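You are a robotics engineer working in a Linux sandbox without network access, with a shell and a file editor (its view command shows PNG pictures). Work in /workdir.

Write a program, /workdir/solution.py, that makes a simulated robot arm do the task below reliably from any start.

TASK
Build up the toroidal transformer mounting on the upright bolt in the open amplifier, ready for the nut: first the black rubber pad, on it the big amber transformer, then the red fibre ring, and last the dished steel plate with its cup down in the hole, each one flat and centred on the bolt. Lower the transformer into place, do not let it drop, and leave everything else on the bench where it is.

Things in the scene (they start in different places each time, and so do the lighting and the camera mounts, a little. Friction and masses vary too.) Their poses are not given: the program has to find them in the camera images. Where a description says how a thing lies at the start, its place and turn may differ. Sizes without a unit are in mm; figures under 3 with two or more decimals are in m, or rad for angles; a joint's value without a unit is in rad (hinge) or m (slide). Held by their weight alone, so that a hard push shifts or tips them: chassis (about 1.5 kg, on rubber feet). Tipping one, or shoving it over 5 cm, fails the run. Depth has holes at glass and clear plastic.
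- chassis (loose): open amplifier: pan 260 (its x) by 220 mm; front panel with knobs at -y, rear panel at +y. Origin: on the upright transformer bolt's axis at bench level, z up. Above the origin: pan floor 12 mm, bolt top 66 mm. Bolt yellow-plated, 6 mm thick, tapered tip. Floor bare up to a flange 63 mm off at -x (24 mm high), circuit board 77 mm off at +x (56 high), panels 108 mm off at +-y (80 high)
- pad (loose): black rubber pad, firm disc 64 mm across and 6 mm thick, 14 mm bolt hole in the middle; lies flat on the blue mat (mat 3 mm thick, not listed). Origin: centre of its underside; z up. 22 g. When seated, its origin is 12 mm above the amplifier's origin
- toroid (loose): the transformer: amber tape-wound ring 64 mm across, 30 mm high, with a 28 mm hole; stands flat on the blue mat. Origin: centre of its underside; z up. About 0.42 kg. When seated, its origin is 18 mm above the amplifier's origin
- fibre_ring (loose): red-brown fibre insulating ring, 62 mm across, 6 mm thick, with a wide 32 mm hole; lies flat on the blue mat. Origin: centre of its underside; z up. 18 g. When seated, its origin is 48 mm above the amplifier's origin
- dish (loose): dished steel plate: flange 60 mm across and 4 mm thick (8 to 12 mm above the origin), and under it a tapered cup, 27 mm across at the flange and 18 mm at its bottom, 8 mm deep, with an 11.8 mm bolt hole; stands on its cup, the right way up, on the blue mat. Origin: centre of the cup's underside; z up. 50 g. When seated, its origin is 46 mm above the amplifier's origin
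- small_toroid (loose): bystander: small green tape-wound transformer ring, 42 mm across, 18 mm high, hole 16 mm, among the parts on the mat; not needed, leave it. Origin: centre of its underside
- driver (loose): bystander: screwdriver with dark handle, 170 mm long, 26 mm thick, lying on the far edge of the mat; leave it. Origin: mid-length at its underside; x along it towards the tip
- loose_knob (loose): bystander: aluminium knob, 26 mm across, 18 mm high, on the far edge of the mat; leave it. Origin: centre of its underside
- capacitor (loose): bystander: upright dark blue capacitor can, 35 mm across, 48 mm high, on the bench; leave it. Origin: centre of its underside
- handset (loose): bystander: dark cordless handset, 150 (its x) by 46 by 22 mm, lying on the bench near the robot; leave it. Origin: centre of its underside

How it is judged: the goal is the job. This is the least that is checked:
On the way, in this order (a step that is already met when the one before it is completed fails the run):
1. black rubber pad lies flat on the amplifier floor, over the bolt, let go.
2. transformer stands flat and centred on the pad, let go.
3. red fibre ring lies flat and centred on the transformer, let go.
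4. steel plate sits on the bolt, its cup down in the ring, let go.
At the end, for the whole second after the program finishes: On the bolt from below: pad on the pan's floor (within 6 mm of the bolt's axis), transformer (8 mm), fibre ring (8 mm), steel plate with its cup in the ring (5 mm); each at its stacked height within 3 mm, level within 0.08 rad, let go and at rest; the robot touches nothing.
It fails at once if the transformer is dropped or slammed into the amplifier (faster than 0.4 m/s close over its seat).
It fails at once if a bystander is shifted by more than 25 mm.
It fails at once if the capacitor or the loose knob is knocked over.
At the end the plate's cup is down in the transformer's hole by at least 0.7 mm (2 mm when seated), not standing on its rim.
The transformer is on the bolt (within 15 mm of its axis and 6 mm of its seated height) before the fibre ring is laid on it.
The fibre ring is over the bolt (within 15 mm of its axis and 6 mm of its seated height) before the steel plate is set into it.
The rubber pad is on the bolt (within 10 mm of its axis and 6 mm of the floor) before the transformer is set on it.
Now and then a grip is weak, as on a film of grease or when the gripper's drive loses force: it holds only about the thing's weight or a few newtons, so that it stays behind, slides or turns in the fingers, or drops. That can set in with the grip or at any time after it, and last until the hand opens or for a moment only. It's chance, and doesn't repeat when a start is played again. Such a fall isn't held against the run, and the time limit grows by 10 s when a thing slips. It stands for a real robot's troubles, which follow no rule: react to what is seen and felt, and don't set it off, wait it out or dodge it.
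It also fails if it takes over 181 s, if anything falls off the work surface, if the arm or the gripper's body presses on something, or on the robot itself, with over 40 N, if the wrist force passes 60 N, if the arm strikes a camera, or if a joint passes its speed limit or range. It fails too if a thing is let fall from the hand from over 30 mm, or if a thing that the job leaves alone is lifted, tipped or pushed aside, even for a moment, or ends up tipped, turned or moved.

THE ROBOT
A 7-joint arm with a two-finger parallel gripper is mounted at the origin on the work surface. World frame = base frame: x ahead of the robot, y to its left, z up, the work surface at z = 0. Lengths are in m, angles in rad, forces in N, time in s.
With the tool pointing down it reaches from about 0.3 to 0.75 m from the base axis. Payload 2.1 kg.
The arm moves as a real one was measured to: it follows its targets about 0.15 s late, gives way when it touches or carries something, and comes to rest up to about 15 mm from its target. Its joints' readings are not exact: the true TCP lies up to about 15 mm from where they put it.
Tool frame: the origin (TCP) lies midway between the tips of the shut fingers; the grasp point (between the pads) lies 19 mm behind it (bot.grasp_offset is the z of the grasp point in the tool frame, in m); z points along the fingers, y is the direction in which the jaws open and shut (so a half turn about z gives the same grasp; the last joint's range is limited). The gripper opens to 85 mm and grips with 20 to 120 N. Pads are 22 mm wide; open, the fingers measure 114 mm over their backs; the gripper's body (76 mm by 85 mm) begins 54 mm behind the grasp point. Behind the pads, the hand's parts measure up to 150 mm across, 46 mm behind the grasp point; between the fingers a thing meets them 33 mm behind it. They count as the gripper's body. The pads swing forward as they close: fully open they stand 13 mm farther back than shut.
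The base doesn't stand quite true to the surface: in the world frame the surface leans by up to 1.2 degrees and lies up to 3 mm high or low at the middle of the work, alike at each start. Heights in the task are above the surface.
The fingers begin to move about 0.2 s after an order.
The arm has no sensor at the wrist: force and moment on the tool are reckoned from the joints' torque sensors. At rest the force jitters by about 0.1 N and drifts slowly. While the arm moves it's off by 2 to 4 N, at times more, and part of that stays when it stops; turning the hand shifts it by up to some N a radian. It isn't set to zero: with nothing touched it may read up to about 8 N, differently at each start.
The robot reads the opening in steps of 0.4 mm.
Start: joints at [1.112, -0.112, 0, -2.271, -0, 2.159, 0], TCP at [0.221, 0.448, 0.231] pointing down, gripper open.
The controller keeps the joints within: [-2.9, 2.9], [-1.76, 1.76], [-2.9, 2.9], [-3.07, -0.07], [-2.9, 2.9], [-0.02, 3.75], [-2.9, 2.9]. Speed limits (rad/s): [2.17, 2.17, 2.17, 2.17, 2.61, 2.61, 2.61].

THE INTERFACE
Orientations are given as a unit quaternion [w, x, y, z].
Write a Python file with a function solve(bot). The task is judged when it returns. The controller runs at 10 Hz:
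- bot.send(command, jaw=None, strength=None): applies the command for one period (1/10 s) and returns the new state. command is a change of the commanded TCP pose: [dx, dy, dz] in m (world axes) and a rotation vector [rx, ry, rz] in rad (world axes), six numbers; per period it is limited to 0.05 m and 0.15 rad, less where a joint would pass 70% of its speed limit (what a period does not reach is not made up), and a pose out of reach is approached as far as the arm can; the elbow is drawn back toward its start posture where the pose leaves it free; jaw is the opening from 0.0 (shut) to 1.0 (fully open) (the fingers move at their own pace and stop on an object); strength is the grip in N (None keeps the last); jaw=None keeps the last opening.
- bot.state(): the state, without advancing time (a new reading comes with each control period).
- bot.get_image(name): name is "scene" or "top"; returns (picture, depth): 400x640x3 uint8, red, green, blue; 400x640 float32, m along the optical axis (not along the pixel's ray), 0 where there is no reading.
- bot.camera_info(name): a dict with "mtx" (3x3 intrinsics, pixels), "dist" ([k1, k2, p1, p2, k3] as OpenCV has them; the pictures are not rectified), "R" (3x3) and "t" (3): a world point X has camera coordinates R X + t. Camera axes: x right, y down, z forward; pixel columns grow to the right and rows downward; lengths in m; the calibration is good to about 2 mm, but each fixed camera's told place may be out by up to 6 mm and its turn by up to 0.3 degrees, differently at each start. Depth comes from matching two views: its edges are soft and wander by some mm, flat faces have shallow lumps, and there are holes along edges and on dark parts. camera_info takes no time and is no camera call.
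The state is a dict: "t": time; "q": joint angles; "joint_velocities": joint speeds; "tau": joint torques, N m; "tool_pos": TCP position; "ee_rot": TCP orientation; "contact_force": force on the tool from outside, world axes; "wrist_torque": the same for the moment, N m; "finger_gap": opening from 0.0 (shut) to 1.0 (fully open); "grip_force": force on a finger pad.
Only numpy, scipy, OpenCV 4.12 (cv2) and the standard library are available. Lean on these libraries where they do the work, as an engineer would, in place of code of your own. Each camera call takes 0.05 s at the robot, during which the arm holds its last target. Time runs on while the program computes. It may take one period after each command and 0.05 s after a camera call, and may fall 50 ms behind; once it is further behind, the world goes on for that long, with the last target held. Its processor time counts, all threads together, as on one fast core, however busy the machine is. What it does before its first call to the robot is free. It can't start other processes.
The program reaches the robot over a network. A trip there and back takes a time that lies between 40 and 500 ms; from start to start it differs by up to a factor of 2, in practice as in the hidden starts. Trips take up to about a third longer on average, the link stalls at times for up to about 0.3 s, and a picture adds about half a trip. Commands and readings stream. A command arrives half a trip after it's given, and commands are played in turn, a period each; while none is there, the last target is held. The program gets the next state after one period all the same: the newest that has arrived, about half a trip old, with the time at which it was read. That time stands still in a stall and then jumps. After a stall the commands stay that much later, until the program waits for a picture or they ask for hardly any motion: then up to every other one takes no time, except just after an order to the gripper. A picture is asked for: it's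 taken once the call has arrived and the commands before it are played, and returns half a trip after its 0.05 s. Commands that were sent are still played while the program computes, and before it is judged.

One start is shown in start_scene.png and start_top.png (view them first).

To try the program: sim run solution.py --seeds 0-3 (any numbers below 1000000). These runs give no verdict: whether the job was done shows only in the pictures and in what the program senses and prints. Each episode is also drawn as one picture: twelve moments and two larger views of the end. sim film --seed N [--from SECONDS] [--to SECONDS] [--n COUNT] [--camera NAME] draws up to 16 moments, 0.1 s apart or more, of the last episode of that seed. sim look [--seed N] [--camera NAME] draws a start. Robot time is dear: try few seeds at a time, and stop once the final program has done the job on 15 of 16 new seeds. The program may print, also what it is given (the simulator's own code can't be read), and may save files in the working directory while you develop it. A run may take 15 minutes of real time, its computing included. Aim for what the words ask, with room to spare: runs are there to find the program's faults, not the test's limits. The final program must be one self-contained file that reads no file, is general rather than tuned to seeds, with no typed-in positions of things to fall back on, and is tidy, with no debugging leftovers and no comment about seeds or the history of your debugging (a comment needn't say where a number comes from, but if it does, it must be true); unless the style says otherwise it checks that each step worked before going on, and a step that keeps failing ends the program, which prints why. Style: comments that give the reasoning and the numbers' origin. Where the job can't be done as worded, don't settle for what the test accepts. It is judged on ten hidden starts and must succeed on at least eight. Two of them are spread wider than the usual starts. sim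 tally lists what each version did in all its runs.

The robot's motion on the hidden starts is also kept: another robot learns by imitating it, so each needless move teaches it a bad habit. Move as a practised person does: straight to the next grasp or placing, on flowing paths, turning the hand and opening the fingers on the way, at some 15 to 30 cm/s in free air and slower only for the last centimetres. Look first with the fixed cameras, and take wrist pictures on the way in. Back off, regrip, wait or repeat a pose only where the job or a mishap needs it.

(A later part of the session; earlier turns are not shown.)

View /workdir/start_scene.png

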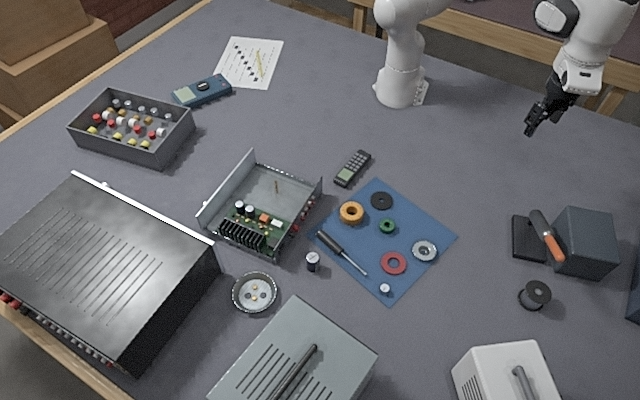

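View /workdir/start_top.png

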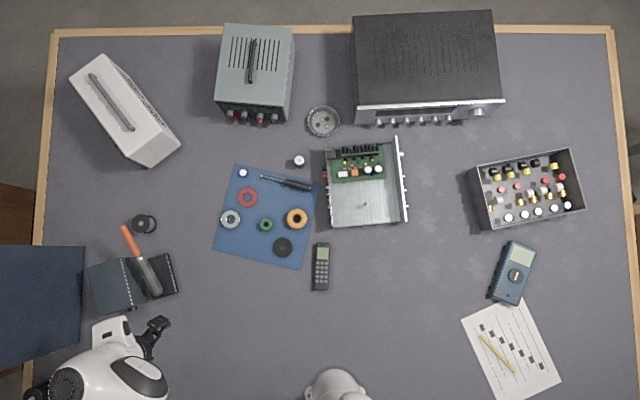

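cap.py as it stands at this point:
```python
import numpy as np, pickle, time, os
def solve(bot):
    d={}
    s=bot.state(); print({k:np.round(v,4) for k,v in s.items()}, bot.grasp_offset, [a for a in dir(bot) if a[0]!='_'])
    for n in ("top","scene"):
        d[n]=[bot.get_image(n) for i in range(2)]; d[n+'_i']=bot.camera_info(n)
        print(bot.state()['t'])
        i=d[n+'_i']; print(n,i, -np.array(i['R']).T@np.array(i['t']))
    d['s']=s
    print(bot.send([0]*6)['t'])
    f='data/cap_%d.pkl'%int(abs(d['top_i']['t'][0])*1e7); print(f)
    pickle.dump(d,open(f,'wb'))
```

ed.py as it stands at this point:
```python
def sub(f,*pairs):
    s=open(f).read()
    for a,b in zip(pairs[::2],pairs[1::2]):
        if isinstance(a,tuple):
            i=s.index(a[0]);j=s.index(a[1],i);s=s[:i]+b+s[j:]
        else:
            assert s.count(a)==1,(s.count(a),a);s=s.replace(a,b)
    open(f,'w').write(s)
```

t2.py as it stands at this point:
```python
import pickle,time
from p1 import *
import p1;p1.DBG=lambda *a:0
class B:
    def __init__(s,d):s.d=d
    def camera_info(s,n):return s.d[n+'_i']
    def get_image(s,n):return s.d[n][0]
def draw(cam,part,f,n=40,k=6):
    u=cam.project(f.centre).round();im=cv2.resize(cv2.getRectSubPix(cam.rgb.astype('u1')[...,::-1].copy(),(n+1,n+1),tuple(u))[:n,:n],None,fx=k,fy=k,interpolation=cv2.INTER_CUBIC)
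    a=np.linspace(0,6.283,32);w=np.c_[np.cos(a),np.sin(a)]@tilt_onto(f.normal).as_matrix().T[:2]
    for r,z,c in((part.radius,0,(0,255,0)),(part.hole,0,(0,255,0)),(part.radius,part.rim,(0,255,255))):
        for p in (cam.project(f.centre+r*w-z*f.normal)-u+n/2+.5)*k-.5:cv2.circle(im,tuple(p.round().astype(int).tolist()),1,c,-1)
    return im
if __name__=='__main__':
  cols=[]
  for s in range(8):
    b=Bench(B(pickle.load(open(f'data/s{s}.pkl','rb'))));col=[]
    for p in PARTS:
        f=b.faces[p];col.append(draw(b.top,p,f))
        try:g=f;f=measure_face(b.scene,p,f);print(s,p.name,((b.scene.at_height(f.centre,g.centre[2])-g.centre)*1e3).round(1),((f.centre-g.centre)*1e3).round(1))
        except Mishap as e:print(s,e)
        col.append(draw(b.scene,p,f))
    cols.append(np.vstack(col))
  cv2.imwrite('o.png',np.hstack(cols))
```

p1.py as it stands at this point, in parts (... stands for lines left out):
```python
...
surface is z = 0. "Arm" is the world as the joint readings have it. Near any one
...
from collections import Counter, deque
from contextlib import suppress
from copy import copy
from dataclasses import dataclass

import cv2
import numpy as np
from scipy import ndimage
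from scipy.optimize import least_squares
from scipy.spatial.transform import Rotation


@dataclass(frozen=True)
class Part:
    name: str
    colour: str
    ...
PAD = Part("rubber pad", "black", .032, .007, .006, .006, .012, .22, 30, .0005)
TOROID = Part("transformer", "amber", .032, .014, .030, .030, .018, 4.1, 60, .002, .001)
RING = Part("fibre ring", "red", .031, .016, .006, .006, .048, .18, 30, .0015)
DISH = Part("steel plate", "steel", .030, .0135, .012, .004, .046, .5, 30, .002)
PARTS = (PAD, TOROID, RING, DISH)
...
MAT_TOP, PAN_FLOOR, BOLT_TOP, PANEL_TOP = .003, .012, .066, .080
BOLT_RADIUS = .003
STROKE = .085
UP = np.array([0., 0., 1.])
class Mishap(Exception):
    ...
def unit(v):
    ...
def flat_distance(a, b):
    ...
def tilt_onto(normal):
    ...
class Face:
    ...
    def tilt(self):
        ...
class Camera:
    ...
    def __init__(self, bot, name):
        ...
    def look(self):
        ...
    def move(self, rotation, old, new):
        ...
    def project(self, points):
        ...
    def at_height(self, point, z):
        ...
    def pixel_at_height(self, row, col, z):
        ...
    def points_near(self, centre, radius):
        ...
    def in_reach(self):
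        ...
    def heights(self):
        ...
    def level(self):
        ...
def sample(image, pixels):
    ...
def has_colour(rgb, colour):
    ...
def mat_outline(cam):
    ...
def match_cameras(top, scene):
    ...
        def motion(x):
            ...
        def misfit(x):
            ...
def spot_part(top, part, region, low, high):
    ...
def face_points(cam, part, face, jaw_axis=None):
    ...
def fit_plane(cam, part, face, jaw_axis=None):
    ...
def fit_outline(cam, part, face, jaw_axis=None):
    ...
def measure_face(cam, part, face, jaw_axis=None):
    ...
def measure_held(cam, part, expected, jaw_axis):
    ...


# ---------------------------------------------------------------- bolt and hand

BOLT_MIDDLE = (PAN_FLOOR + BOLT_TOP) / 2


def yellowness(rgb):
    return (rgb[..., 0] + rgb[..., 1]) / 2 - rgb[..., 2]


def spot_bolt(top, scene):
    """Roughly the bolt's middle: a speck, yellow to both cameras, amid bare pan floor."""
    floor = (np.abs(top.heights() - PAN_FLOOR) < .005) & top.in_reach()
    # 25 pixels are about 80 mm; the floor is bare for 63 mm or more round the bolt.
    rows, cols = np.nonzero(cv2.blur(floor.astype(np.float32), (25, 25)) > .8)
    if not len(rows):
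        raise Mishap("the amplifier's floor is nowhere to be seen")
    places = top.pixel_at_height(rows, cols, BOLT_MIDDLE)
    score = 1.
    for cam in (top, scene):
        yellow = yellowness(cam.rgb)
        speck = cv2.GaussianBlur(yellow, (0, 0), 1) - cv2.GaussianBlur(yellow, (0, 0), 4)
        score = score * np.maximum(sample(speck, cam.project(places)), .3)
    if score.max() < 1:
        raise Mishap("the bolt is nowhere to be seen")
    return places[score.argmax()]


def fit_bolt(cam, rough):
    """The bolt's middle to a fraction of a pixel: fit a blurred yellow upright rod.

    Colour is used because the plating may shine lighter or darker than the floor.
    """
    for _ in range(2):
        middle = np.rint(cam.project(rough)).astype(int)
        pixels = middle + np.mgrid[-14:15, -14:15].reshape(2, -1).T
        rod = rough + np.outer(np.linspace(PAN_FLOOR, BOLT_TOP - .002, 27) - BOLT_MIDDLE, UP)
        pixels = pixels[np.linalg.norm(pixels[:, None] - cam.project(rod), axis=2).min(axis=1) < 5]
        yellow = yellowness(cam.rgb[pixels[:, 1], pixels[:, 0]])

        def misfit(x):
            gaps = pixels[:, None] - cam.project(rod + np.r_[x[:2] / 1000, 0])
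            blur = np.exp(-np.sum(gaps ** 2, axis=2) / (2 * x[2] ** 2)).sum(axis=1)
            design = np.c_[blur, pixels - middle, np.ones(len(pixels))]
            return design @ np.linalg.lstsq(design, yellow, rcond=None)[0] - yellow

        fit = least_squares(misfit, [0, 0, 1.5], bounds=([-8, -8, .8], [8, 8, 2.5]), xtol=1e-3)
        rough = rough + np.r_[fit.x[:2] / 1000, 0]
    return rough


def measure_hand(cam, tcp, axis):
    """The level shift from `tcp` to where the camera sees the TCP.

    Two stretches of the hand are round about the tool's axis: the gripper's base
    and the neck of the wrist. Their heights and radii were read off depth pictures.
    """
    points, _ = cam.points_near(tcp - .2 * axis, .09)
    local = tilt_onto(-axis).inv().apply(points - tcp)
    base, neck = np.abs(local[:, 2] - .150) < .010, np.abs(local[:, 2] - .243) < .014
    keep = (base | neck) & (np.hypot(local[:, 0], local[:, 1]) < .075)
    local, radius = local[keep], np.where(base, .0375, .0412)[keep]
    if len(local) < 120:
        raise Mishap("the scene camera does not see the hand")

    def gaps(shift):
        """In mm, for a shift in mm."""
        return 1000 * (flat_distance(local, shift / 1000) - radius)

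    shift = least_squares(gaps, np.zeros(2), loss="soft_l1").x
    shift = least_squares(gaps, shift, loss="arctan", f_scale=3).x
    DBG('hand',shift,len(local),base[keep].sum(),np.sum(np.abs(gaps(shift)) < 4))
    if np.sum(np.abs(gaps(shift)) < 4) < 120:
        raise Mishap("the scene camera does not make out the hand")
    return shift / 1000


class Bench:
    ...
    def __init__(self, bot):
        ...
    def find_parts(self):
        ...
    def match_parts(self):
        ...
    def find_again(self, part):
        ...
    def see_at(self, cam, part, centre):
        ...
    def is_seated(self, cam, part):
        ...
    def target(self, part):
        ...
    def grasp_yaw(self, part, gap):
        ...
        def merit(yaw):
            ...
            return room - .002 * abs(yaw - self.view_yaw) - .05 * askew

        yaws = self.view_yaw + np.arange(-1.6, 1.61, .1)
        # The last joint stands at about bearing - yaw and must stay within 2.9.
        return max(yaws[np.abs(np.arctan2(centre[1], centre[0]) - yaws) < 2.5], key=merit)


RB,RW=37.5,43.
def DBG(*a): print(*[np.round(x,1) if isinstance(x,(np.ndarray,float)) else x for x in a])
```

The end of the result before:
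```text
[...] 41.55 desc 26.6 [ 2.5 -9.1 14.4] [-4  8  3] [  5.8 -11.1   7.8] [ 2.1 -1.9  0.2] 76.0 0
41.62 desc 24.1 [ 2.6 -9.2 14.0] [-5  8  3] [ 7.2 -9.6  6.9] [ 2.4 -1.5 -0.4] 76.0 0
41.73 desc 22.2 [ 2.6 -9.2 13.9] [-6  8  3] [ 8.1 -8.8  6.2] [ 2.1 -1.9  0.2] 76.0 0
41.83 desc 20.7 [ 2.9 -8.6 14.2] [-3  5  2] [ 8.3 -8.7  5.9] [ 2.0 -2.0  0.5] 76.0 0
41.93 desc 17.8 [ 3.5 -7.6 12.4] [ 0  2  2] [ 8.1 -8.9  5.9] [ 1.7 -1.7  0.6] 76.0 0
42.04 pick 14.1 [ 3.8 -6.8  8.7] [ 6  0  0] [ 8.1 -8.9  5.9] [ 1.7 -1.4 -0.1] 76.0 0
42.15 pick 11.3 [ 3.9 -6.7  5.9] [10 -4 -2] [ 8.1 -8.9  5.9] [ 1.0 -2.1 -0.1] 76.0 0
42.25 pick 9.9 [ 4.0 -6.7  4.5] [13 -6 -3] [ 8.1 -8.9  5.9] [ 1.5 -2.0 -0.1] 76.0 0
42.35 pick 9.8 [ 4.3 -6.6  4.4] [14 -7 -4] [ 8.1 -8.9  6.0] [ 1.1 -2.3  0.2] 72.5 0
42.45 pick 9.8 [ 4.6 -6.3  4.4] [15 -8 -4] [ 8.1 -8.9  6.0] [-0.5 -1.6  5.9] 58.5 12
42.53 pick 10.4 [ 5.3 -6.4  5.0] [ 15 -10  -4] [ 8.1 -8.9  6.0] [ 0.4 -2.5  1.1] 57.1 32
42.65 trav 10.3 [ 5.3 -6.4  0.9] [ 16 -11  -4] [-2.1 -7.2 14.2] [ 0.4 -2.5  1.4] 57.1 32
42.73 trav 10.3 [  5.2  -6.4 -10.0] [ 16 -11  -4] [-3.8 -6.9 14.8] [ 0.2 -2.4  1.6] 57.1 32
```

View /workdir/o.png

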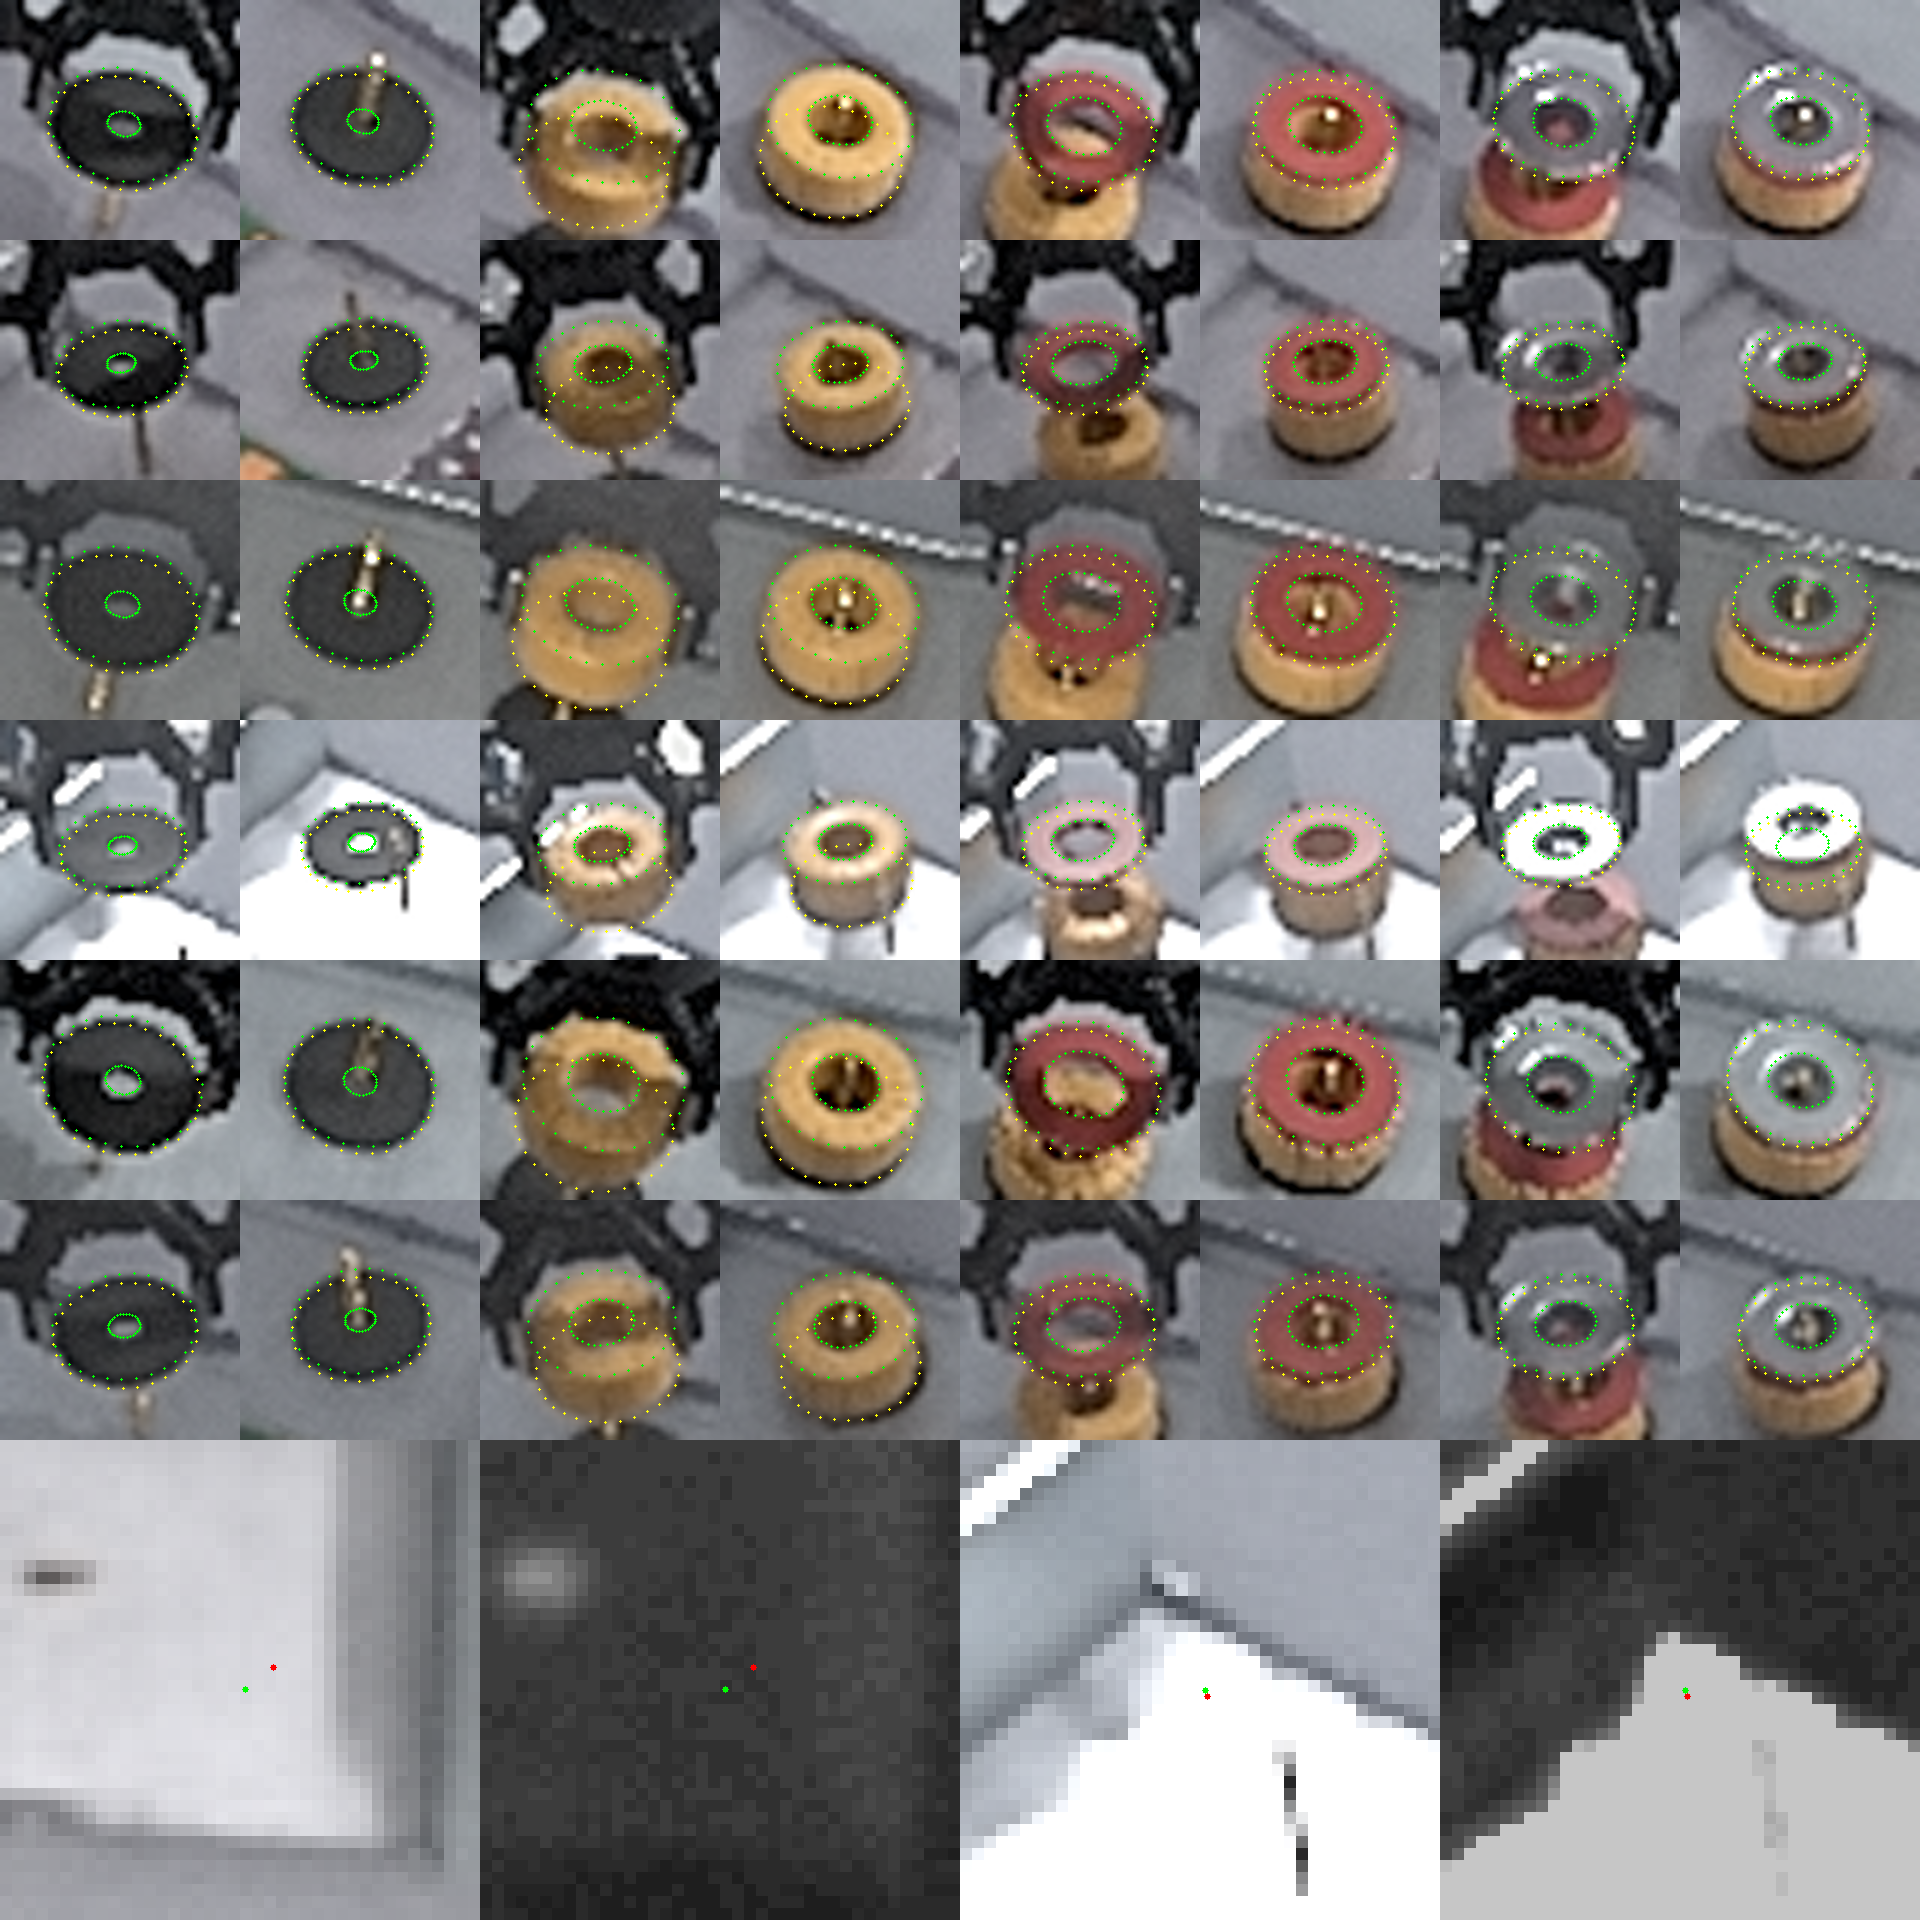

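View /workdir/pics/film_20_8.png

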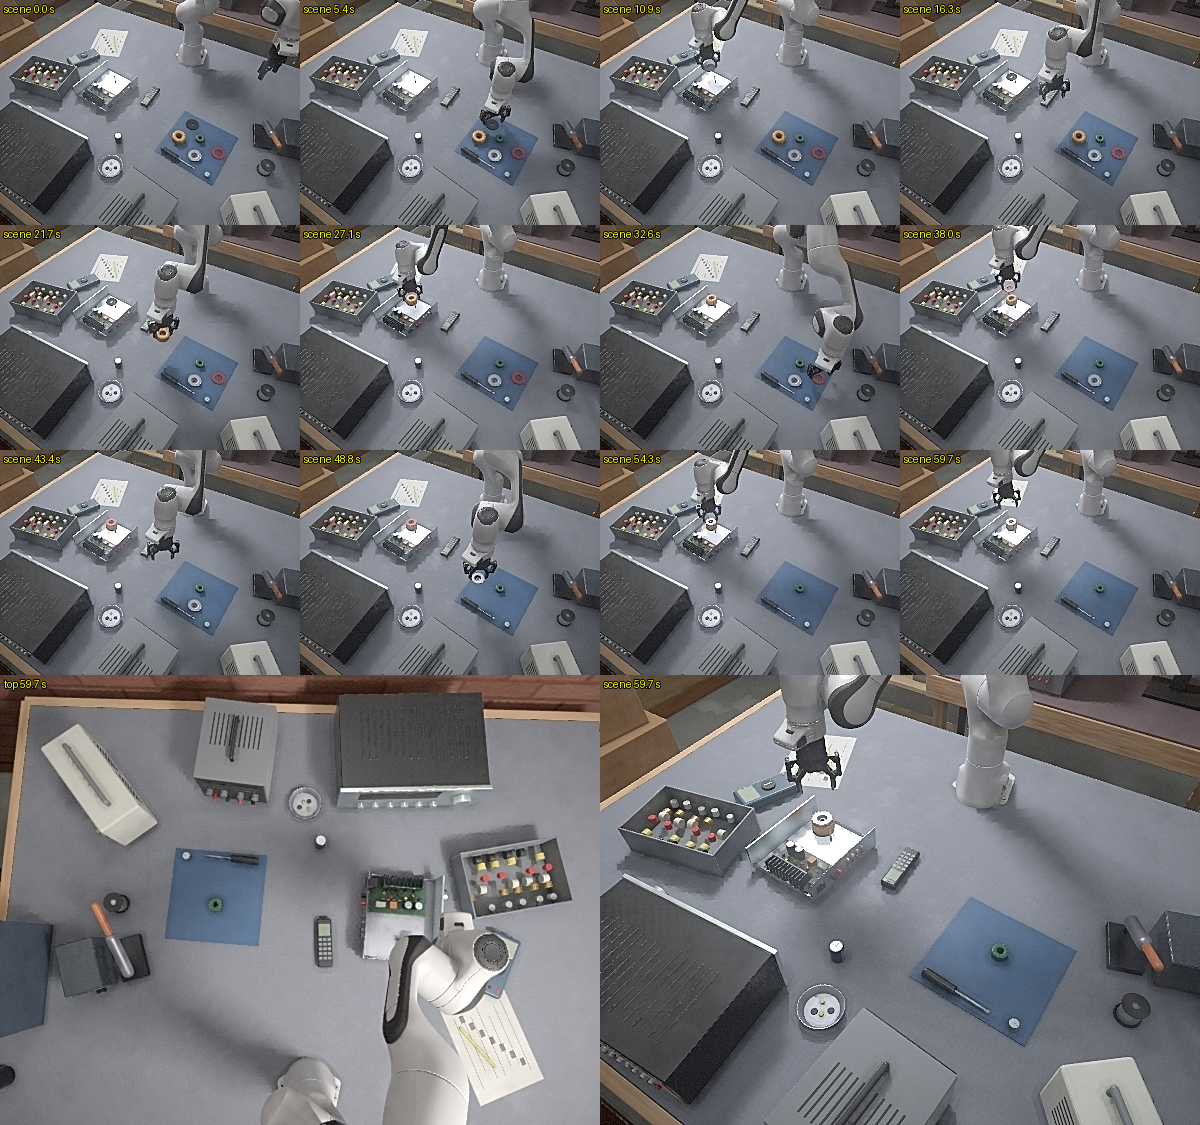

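```bash
cd /workdir; cat > cap.py <<'E'
import pickle
def solve(bot):
    I={n:bot.camera_info(n) for n in('top','scene')}
    f='data/c%d.pkl'%int(abs(I['top']['t'][0])*1e7);print(f)
    pickle.dump((I,[],[(n,bot.get_image(n),bot.state()) for n in I]),open(f,'wb'))
E
sim run cap.py --seeds 11-40 | grep -E '^seed.*ran|data/' | paste - - | awk '{print $2,$NF}' > caps.txt
cat > e9.py <<'E'
from ed import sub
sub('p1.py',('def yellowness','def measure_hand'),'''def spot_bolt(top, scene):
    """Roughly the bolt's middle: a thin upright thing, to both cameras, amid bare pan floor.

    Its colour is no safe guide, since glare on the floor can bleach it.
    """
    floor = (np.abs(top.heights() - PAN_FLOOR) < .005) & top.in_reach()
    # 29 pixels are about 90 mm; the floor is bare for 63 mm or more round the bolt.
    rows, cols = np.nonzero(cv2.blur(floor.astype(np.float32), (29, 29)) > .88)
    if not len(rows):
        raise Mishap("the amplifier's floor is nowhere to be seen")
    places = top.pixel_at_height(rows, cols, BOLT_MIDDLE)
    rods = places[:, None] + np.outer(np.linspace(-.022, .022, 7), UP)
    score, standing = 1., []
    for cam in (top, scene):
        # A median filter wipes out thin things and keeps edges.
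        thin = np.linalg.norm(cam.rgb - cv2.medianBlur(cam.rgb.astype(np.uint8), 7), axis=2)
        score = score * np.sqrt(sample(cv2.GaussianBlur(thin, (0, 0), .8), cam.project(rods))).mean(axis=1)
        standing.append(cam.xyz[np.abs(cam.xyz[..., 2] - BOLT_MIDDLE - .005) < .022])
    # There must also be depth points standing clear of the floor.
    support = KDTree(np.vstack(standing)[:, :2]).query_ball_point(places[:, :2], .009, return_length=True)
    best = np.argmax(score * np.minimum(support + 1, 5))
    DBG('spot',support[best],score[best],np.max(score[flat_distance(places,places[best])>.02]),np.max(support[flat_distance(places,places[best])>.03]))
    if support[best] < 2 and score[best] < 3 * np.median(score):
        raise Mishap("the bolt is nowhere to be seen")
    return places[best]


def fit_bolt(cam, rough):
    """The bolt's middle to a fraction of a pixel, by fitting a blurred upright rod.

    Brightness and yellowness are fitted together, each weighted by how well a rod
    explains it. The pictures' colour is more blurred than their brightness.
    """
    rod = rough + np.outer(np.linspace(PAN_FLOOR, BOLT_TOP, 27) - BOLT_MIDDLE, UP)
    middle = np.rint(cam.project(rough)).astype(int)
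    pixels = middle + np.mgrid[-15:16, -15:16].reshape(2, -1).T
    pixels = pixels[np.linalg.norm(pixels[:, None] - cam.project(rod), axis=2).min(axis=1) < 4.5]
    rgb = cam.rgb[pixels[:, 1], pixels[:, 0]]
    channels = ((rgb.mean(axis=1), .6, WL), (rgb @ (.5, .5, -1), 1.4, WY))

    def misfit(shift):
        gaps = np.sum((pixels[:, None] - cam.project(rod + np.r_[shift, 0])) ** 2, axis=2)
        total = 0.
        for values, blur, w in channels:
            design = np.c_[np.exp(-gaps / (2 * blur ** 2)).sum(axis=1), pixels - middle, np.ones(len(pixels))]
            total += w*np.log(np.var(design @ np.linalg.lstsq(design, values, rcond=None)[0] - values) + .1)
        return total

    fit = minimize(misfit, np.zeros(2), method="Nelder-Mead",
                   options=dict(initial_simplex=[[0, 0], [.002, 0], [0, .002]], xatol=1e-4, fatol=1e-2))
    return rough + np.r_[fit.x, 0]


''','import least_squares\n','import least_squares, minimize\nfrom scipy.spatial import KDTree\n','RB,RW=37.5,43.','WL,WY=1,1')
E
python3 e9.py; cat > t10.py <<'E'
from t2 import *
import glob,p1
np.set_printoptions(precision=1,suppress=True,linewidth=200,sign=' ',floatmode='fixed')
T=[];A=[]
for f in sorted(glob.glob('data/[rc]*.pkl')):
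    I,L,P=pickle.load(open(f,'rb'));D={};p1.DBG=lambda k,*a:D.__setitem__(k,a)
    d={n+'_i':I[n] for n in I};d['top']=[P[0][1]];d['scene']=[P[1][1]];p1.WL=p1.WY=1
    try:b=Bench(B(d))
    except Mishap as e:print(f,e);continue
    V=lambda v:Rotation.from_rotvec(-UP*b.view_yaw).apply(v)[:2]*1e3
    o=[]
    for p1.WL,p1.WY in((1,1),(1,0),(0,1)):o+=[V(fit_bolt(c,b.bolt)-b.bolt) for c in(b.top,b.scene)]
    A.append(np.ravel(o));print(f,np.array(D['spot']),'%.1f'%abs(D['match'][0].reshape(-1,2)-np.median(D['match'][0].reshape(-1,2),0)).max(),len(D['match'][0]),b.bolt[:2]*1e3,*o)
    im=b.top.rgb[...,::-1].astype('u1').copy()
    for p,t in zip(PARTS,'PTRD'):
        c=b.faces[p].centre;y=b.grasp_yaw(p,2*p.radius+.016);b.vacated.append(c);cv2.putText(im,t,tuple((b.top.project(c)+(-4,4)).astype(int).tolist()),0,.4,(0,255,0))
        for s in(1,-1):cv2.polylines(im,[b.top.project(c+Rotation.from_rotvec(UP*y).apply([[a*.011,s*(p.radius+e),-p.height] for a,e in((1,.008),(-1,.008),(-1,.023),(1,.023))])).round().astype('i4')],True,(0,255,255))
    cv2.circle(im,tuple(b.top.project(b.bolt).round().astype(int).tolist()),8,(0,0,255));T.append(im[110:310,160:480])
print(np.median(A,0),np.std(A,0))
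T+=T[:1]*(-len(T)%6);cv2.imwrite('o.png',np.vstack([np.hstack(T[i:i+6]) for i in range(0,len(T),6)]))
E
python3 t10.py
```

View /workdir/o.png

```text
data/c132150.pkl [ 20.0  55.4  16.7   2.0] 1.2 6 [ 485.1 -108.2] [-0.2 -0.9] [ 0.6  0.0] [-0.3 -0.6] [ 0.3  0.0] [ 0.1 -1.3] [ 0.6 -0.1]
data/c146613.pkl [ 19.0  60.6  12.3   8.0] 1.2 6 [ 415.1 -251.4] [ 0.9  0.5] [-0.8  0.0] [ 1.4  1.0] [-2.6 -0.8] [-0.3 -0.5] [-0.5  0.3]
data/c159708.pkl [  30.0  104.9   15.4    0.0] 1.0 6 [ 469.1  188.8] [-0.2 -0.6] [ 0.0  0.0] [ 0.6 -0.2] [ 1.3  0.0] [-1.5 -1.4] [-2.6 -0.2]
data/c224761.pkl [ 23.0  25.9  12.3   7.0] 1.2 6 [ 516.1 -228.9] [ 0.4 -1.3] [-0.1  0.3] [-1.3  3.1] [ 5.7 -2.0] [ 0.4 -1.4] [-0.3  0.4]
data/c262734.pkl [ 18.0  54.5  10.4   7.0] 1.2 6 [ 447.2  111.5] [ 0.4 -1.0] [-0.4 -0.1] [ 0.3 -1.1] [ 0.4  0.5] [ 0.6 -0.8] [-1.1 -0.6]
data/c275783.pkl [ 25.0  29.0   8.6   1.0] 1.4 6 [ 508.7  167.8] [ 0.6 -0.4] [-0.6  0.2] [-0.4 -1.0] [-20.0  -0.4] [ 1.0 -0.3] [-0.4  0.2]
data/c327916.pkl [ 29.0  97.2  11.8   0.0] 1.4 6 [ 597.7  257.2] [ 0.1  1.6] [ 0.0  0.0] [-0.1  1.5] [ 1.0 -0.2] [ 1.6  1.7] [-1.0  0.4]
data/c347155.pkl [ 20.0  58.4   8.9   3.0] 1.0 6 [ 511.7  315.4] [ 1.2 -0.5] [-1.4 -0.1] [ 0.9 -0.7] [-8.3 -0.5] [ 1.9 -0.1] [-1.1  0.1]
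data/c367685.pkl [ 27.0  65.0  10.1   0.0] 0.8 6 [ 484.0  313.3] [-0.1 -1.1] [ 0.0  0.0] [-0.3 -1.8] [ 1.8  0.1] [ 0.2 -0.3] [-2.0  0.0]
data/c389215.pkl [ 25.0  63.2   8.7   1.0] 1.8 6 [ 584.0  322.4] [-0.3 -1.1] [ 0.2  0.2] [-0.4 -1.2] [ 1.9 -1.7] [ 0.4 -0.0] [-0.1  0.4]
data/c399169.pkl [ 26.0  57.8  10.9   3.0] 0.8 6 [ 593.6 -139.4] [ 0.8 -0.3] [-0.5 -0.1] [ 0.7 -0.2] [ 3.2  2.3] [ 1.2 -0.1] [-0.8 -0.2]
data/c418913.pkl [ 24.0  53.0  10.1   3.0] 1.4 6 [ 504.1  235.0] [-0.3 -0.8] [ 0.1 -0.1] [-0.8  0.7] [ 2.1  0.4] [ 0.2 -1.4] [-1.8 -1.4]
data/c424000.pkl [ 27.0  73.6  16.0   3.0] 1.2 6 [ 558.4  247.0] [-1.2 -2.1] [ 0.7  0.0] [ 1.5 -5.0] [ 0.7  0.0] [-1.3 -2.1] [ 11.9   9.0]
data/c444376.pkl [ 31.0  58.3   7.8   1.0] 2.0 6 [ 431.3  356.4] [ 1.3 -2.5] [-2.0  0.1] [ 1.4 -2.4] [ 6.6 -2.0] [ 1.4 -3.0] [-2.1  0.2]
data/c461102.pkl [ 16.0  55.1  11.5   4.0] 1.0 6 [ 461.0 -285.8] [ 2.9  0.4] [-3.4  0.1] [ 2.8  0.2] [-9.7 -0.5] [ 2.9  0.7] [-2.9  0.3]
data/c469576.pkl [ 27.0  42.2   8.0   2.0] 1.2 6 [ 524.1  244.0] [ 1.9  1.9] [-1.9  0.2] [ 1.1  0.8] [-9.7  0.9] [ 4.0  3.5] [-1.9  0.1]
data/c475769.pkl [ 22.0  62.1  10.6   7.0] 0.4 6 [ 554.9 -100.8] [-0.3 -0.3] [ 0.3 -0.0] [-0.2  0.4] [ 1.2 -0.0] [-0.5 -1.6] [-3.3 -0.0]
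data/c476450.pkl [ 19.0  40.0   7.6   4.0] 0.6 6 [ 506.1 -120.1] [ 0.9  1.0] [-0.8 -0.0] [ 0.9  1.4] [ 4.8  1.8] [ 0.8 -0.2] [-1.1 -0.1]
data/c487168.pkl [ 26.0  54.7   6.3   9.0] 0.6 6 [ 593.1 -205.0] [ 0.7  0.2] [-0.8 -0.1] [ 0.7  0.3] [ 0.8  1.6] [ 0.6  0.1] [-0.9 -0.3]
data/c497876.pkl [  28.0  102.9   18.8    2.0] 0.8 6 [ 425.0  221.2] [-0.3  0.8] [ 0.3  0.0] [-0.5 -0.4] [ 0.4  0.0] [ 0.1  2.3] [-0.6 -0.2]
data/c504045.pkl [ 19.0  35.3  11.9   7.0] 1.2 6 [ 466.8 -141.0] [ 0.7 -1.1] [-0.7  0.0] [ 0.6 -4.4] [ 3.3 -3.7] [ 0.6 -0.8] [-0.7  0.0]
data/c519275.pkl [ 33.0  32.5   9.8   4.0] 0.8 6 [ 560.1  190.2] [ 0.5 -0.0] [-0.7  0.1] [ 0.7  0.6] [ 4.7  0.7] [ 0.5 -0.5] [-1.3 -0.0]
data/c519728.pkl [ 26.0  37.1   7.0   0.0] 0.8 6 [ 457.8  295.4] [ 0.0  1.1] [ 0.2  0.2] [-2.0 -1.6] [ 3.4  4.3] [ 0.4  1.4] [ 0.3  0.2]
data/c536216.pkl [  10.0  102.9   14.4    6.0] 0.8 6 [ 466.3 -204.9] [-1.0 -0.9] [ 0.8  0.0] [ 1.0  1.5] [ 0.8 -0.0] [-1.8 -1.4] [ 1.0  0.3]
data/c551754.pkl [ 21.0  56.8  13.2   7.0] 1.2 6 [ 452.5 -222.6] [ 1.2  0.8] [-1.3 -0.1] [ 1.5  1.2] [ 2.3 -0.1] [-0.3 -1.1] [-3.6 -0.1]
data/c570987.pkl [ 41.0  57.1  10.2   2.0] 0.2 6 [ 536.4  279.0] [ 0.8 -0.1] [-0.8  0.2] [ 0.7 -0.1] [ 4.0 -0.9] [ 1.2 -0.2] [-1.3  0.3]
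data/c608996.pkl [ 20.0  36.7   7.8   5.0] 0.6 6 [ 527.9 -283.6] [ 1.5  0.0] [-1.8 -0.2] [ 2.1  1.5] [ 1.1  3.1] [ 0.7 -1.5] [-1.8 -0.2]
data/c639025.pkl [ 26.0  93.8  13.0   0.0] 1.0 6 [ 442.2  303.4] [ 0.3  0.2] [-0.1 -0.0] [ 0.2  0.1] [ 2.2 -0.4] [ 0.8  0.7] [-1.5  0.7]
data/c671247.pkl [ 35.0  61.6  15.6   3.0] 1.6 6 [ 578.7  295.7] [-0.5  0.6] [ 0.2  0.0] [ 0.1 -4.0] [ 0.0  0.0] [-0.5  0.7] [ 0.3 -0.1]
data/c75422.pkl [ 12.0  41.6  11.0   6.0] 1.6 6 [ 525.0 -296.6] [ 0.3 -1.5] [-1.0 -0.0] [ 3.3  4.9] [ 1.0  1.1] [ 0.2 -1.9] [-1.2 -0.5]
data/r136735.pkl [ 10.0  80.2  12.4   6.0] 0.8 6 [ 445.5 -275.3] [ 0.3 -0.3] [-0.4 -0.0] [ 0.8  0.0] [ 0.4 -0.3] [-1.5 -0.8] [-0.9  0.3]
data/r167488.pkl [ 30.0  81.8  13.2   0.0] 1.2 6 [ 571.6  328.4] [ 0.2 -1.2] [ 0.0  0.0] [-0.9 -2.6] [ 0.2  0.0] [ 0.8 -0.5] [-1.1 -0.2]
data/r201021.pkl [ 28.0  62.1  10.6   4.0] 1.6 6 [ 416.7  270.3] [-0.6 -1.3] [ 0.6  0.1] [-0.8 -1.9] [-2.3  0.4] [ 0.0 -0.4] [ 0.7  0.0]
data/r240346.pkl [ 21.0  99.7  12.9   5.0] 0.8 6 [ 436.7 -263.3] [ 0.3 -0.9] [-0.3 -0.0] [ 0.6 -0.7] [ 0.3  0.0] [-0.6 -1.2] [-6.7 -0.4]
data/r276168.pkl [ 26.0  61.8  12.0   5.0] 0.8 6 [ 458.8  210.7] [ 1.4 -0.4] [-1.8  0.2] [ 1.6 -0.4] [-6.3  0.8] [ 0.9  0.2] [-1.7  0.1]
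data/r278326.pkl [ 22.0  50.6   8.9   6.0] 1.0 6 [ 444.4 -216.4] [ 0.8 -0.9] [-1.2  0.2] [ 0.8 -1.1] [-1.9  0.9] [ 0.6 -0.7] [-1.1 -0.1]
data/r355748.pkl [ 19.0  74.3  16.8   2.0] 1.6 6 [ 430.8  232.6] [-0.5 -1.2] [ 0.4 -0.0] [-0.7 -1.6] [-0.1 -0.3] [ 0.6 -0.2] [ 0.4  0.1]
data/r382090.pkl [ 35.0  76.2  11.5   3.0] 1.0 6 [ 551.5  249.8] [-0.2 -0.7] [ 0.2 -0.1] [-0.3 -0.9] [ 1.9 -0.2] [ 1.4  0.6] [-0.6  0.1]
data/r390954.pkl [ 14.0  99.1  12.2   6.0] 1.6 6 [ 479.0 -118.1] [ 0.6  0.1] [-0.7  0.0] [ 0.7  0.2] [ 0.5  0.0] [-0.1 -0.1] [-4.3 -0.1]
data/r590732.pkl [ 17.0  35.2   9.8   6.0] 1.2 6 [487.7 -96.4] [ 1.1 -0.1] [-1.4  0.0] [ 1.7 -0.6] [ 0.1 -1.8] [ 0.7  0.0] [-1.8  0.4]
data/r774982.pkl [ 22.0  34.6   8.9   3.0] 1.0 6 [ 591.2 -146.1] [ 1.6 -0.7] [-1.3  0.0] [ 1.8  4.1] [-13.6   0.7] [ 1.4 -1.0] [-1.1 -0.2]
[ 0.4 -0.4 -0.4  0.0  0.7 -0.2  0.8  0.0  0.6 -0.4 -1.1  0.0] [ 0.8  0.9  0.9  0.1  1.1  1.9  5.2  1.3  1.1  1.2  2.5  1.4]
```

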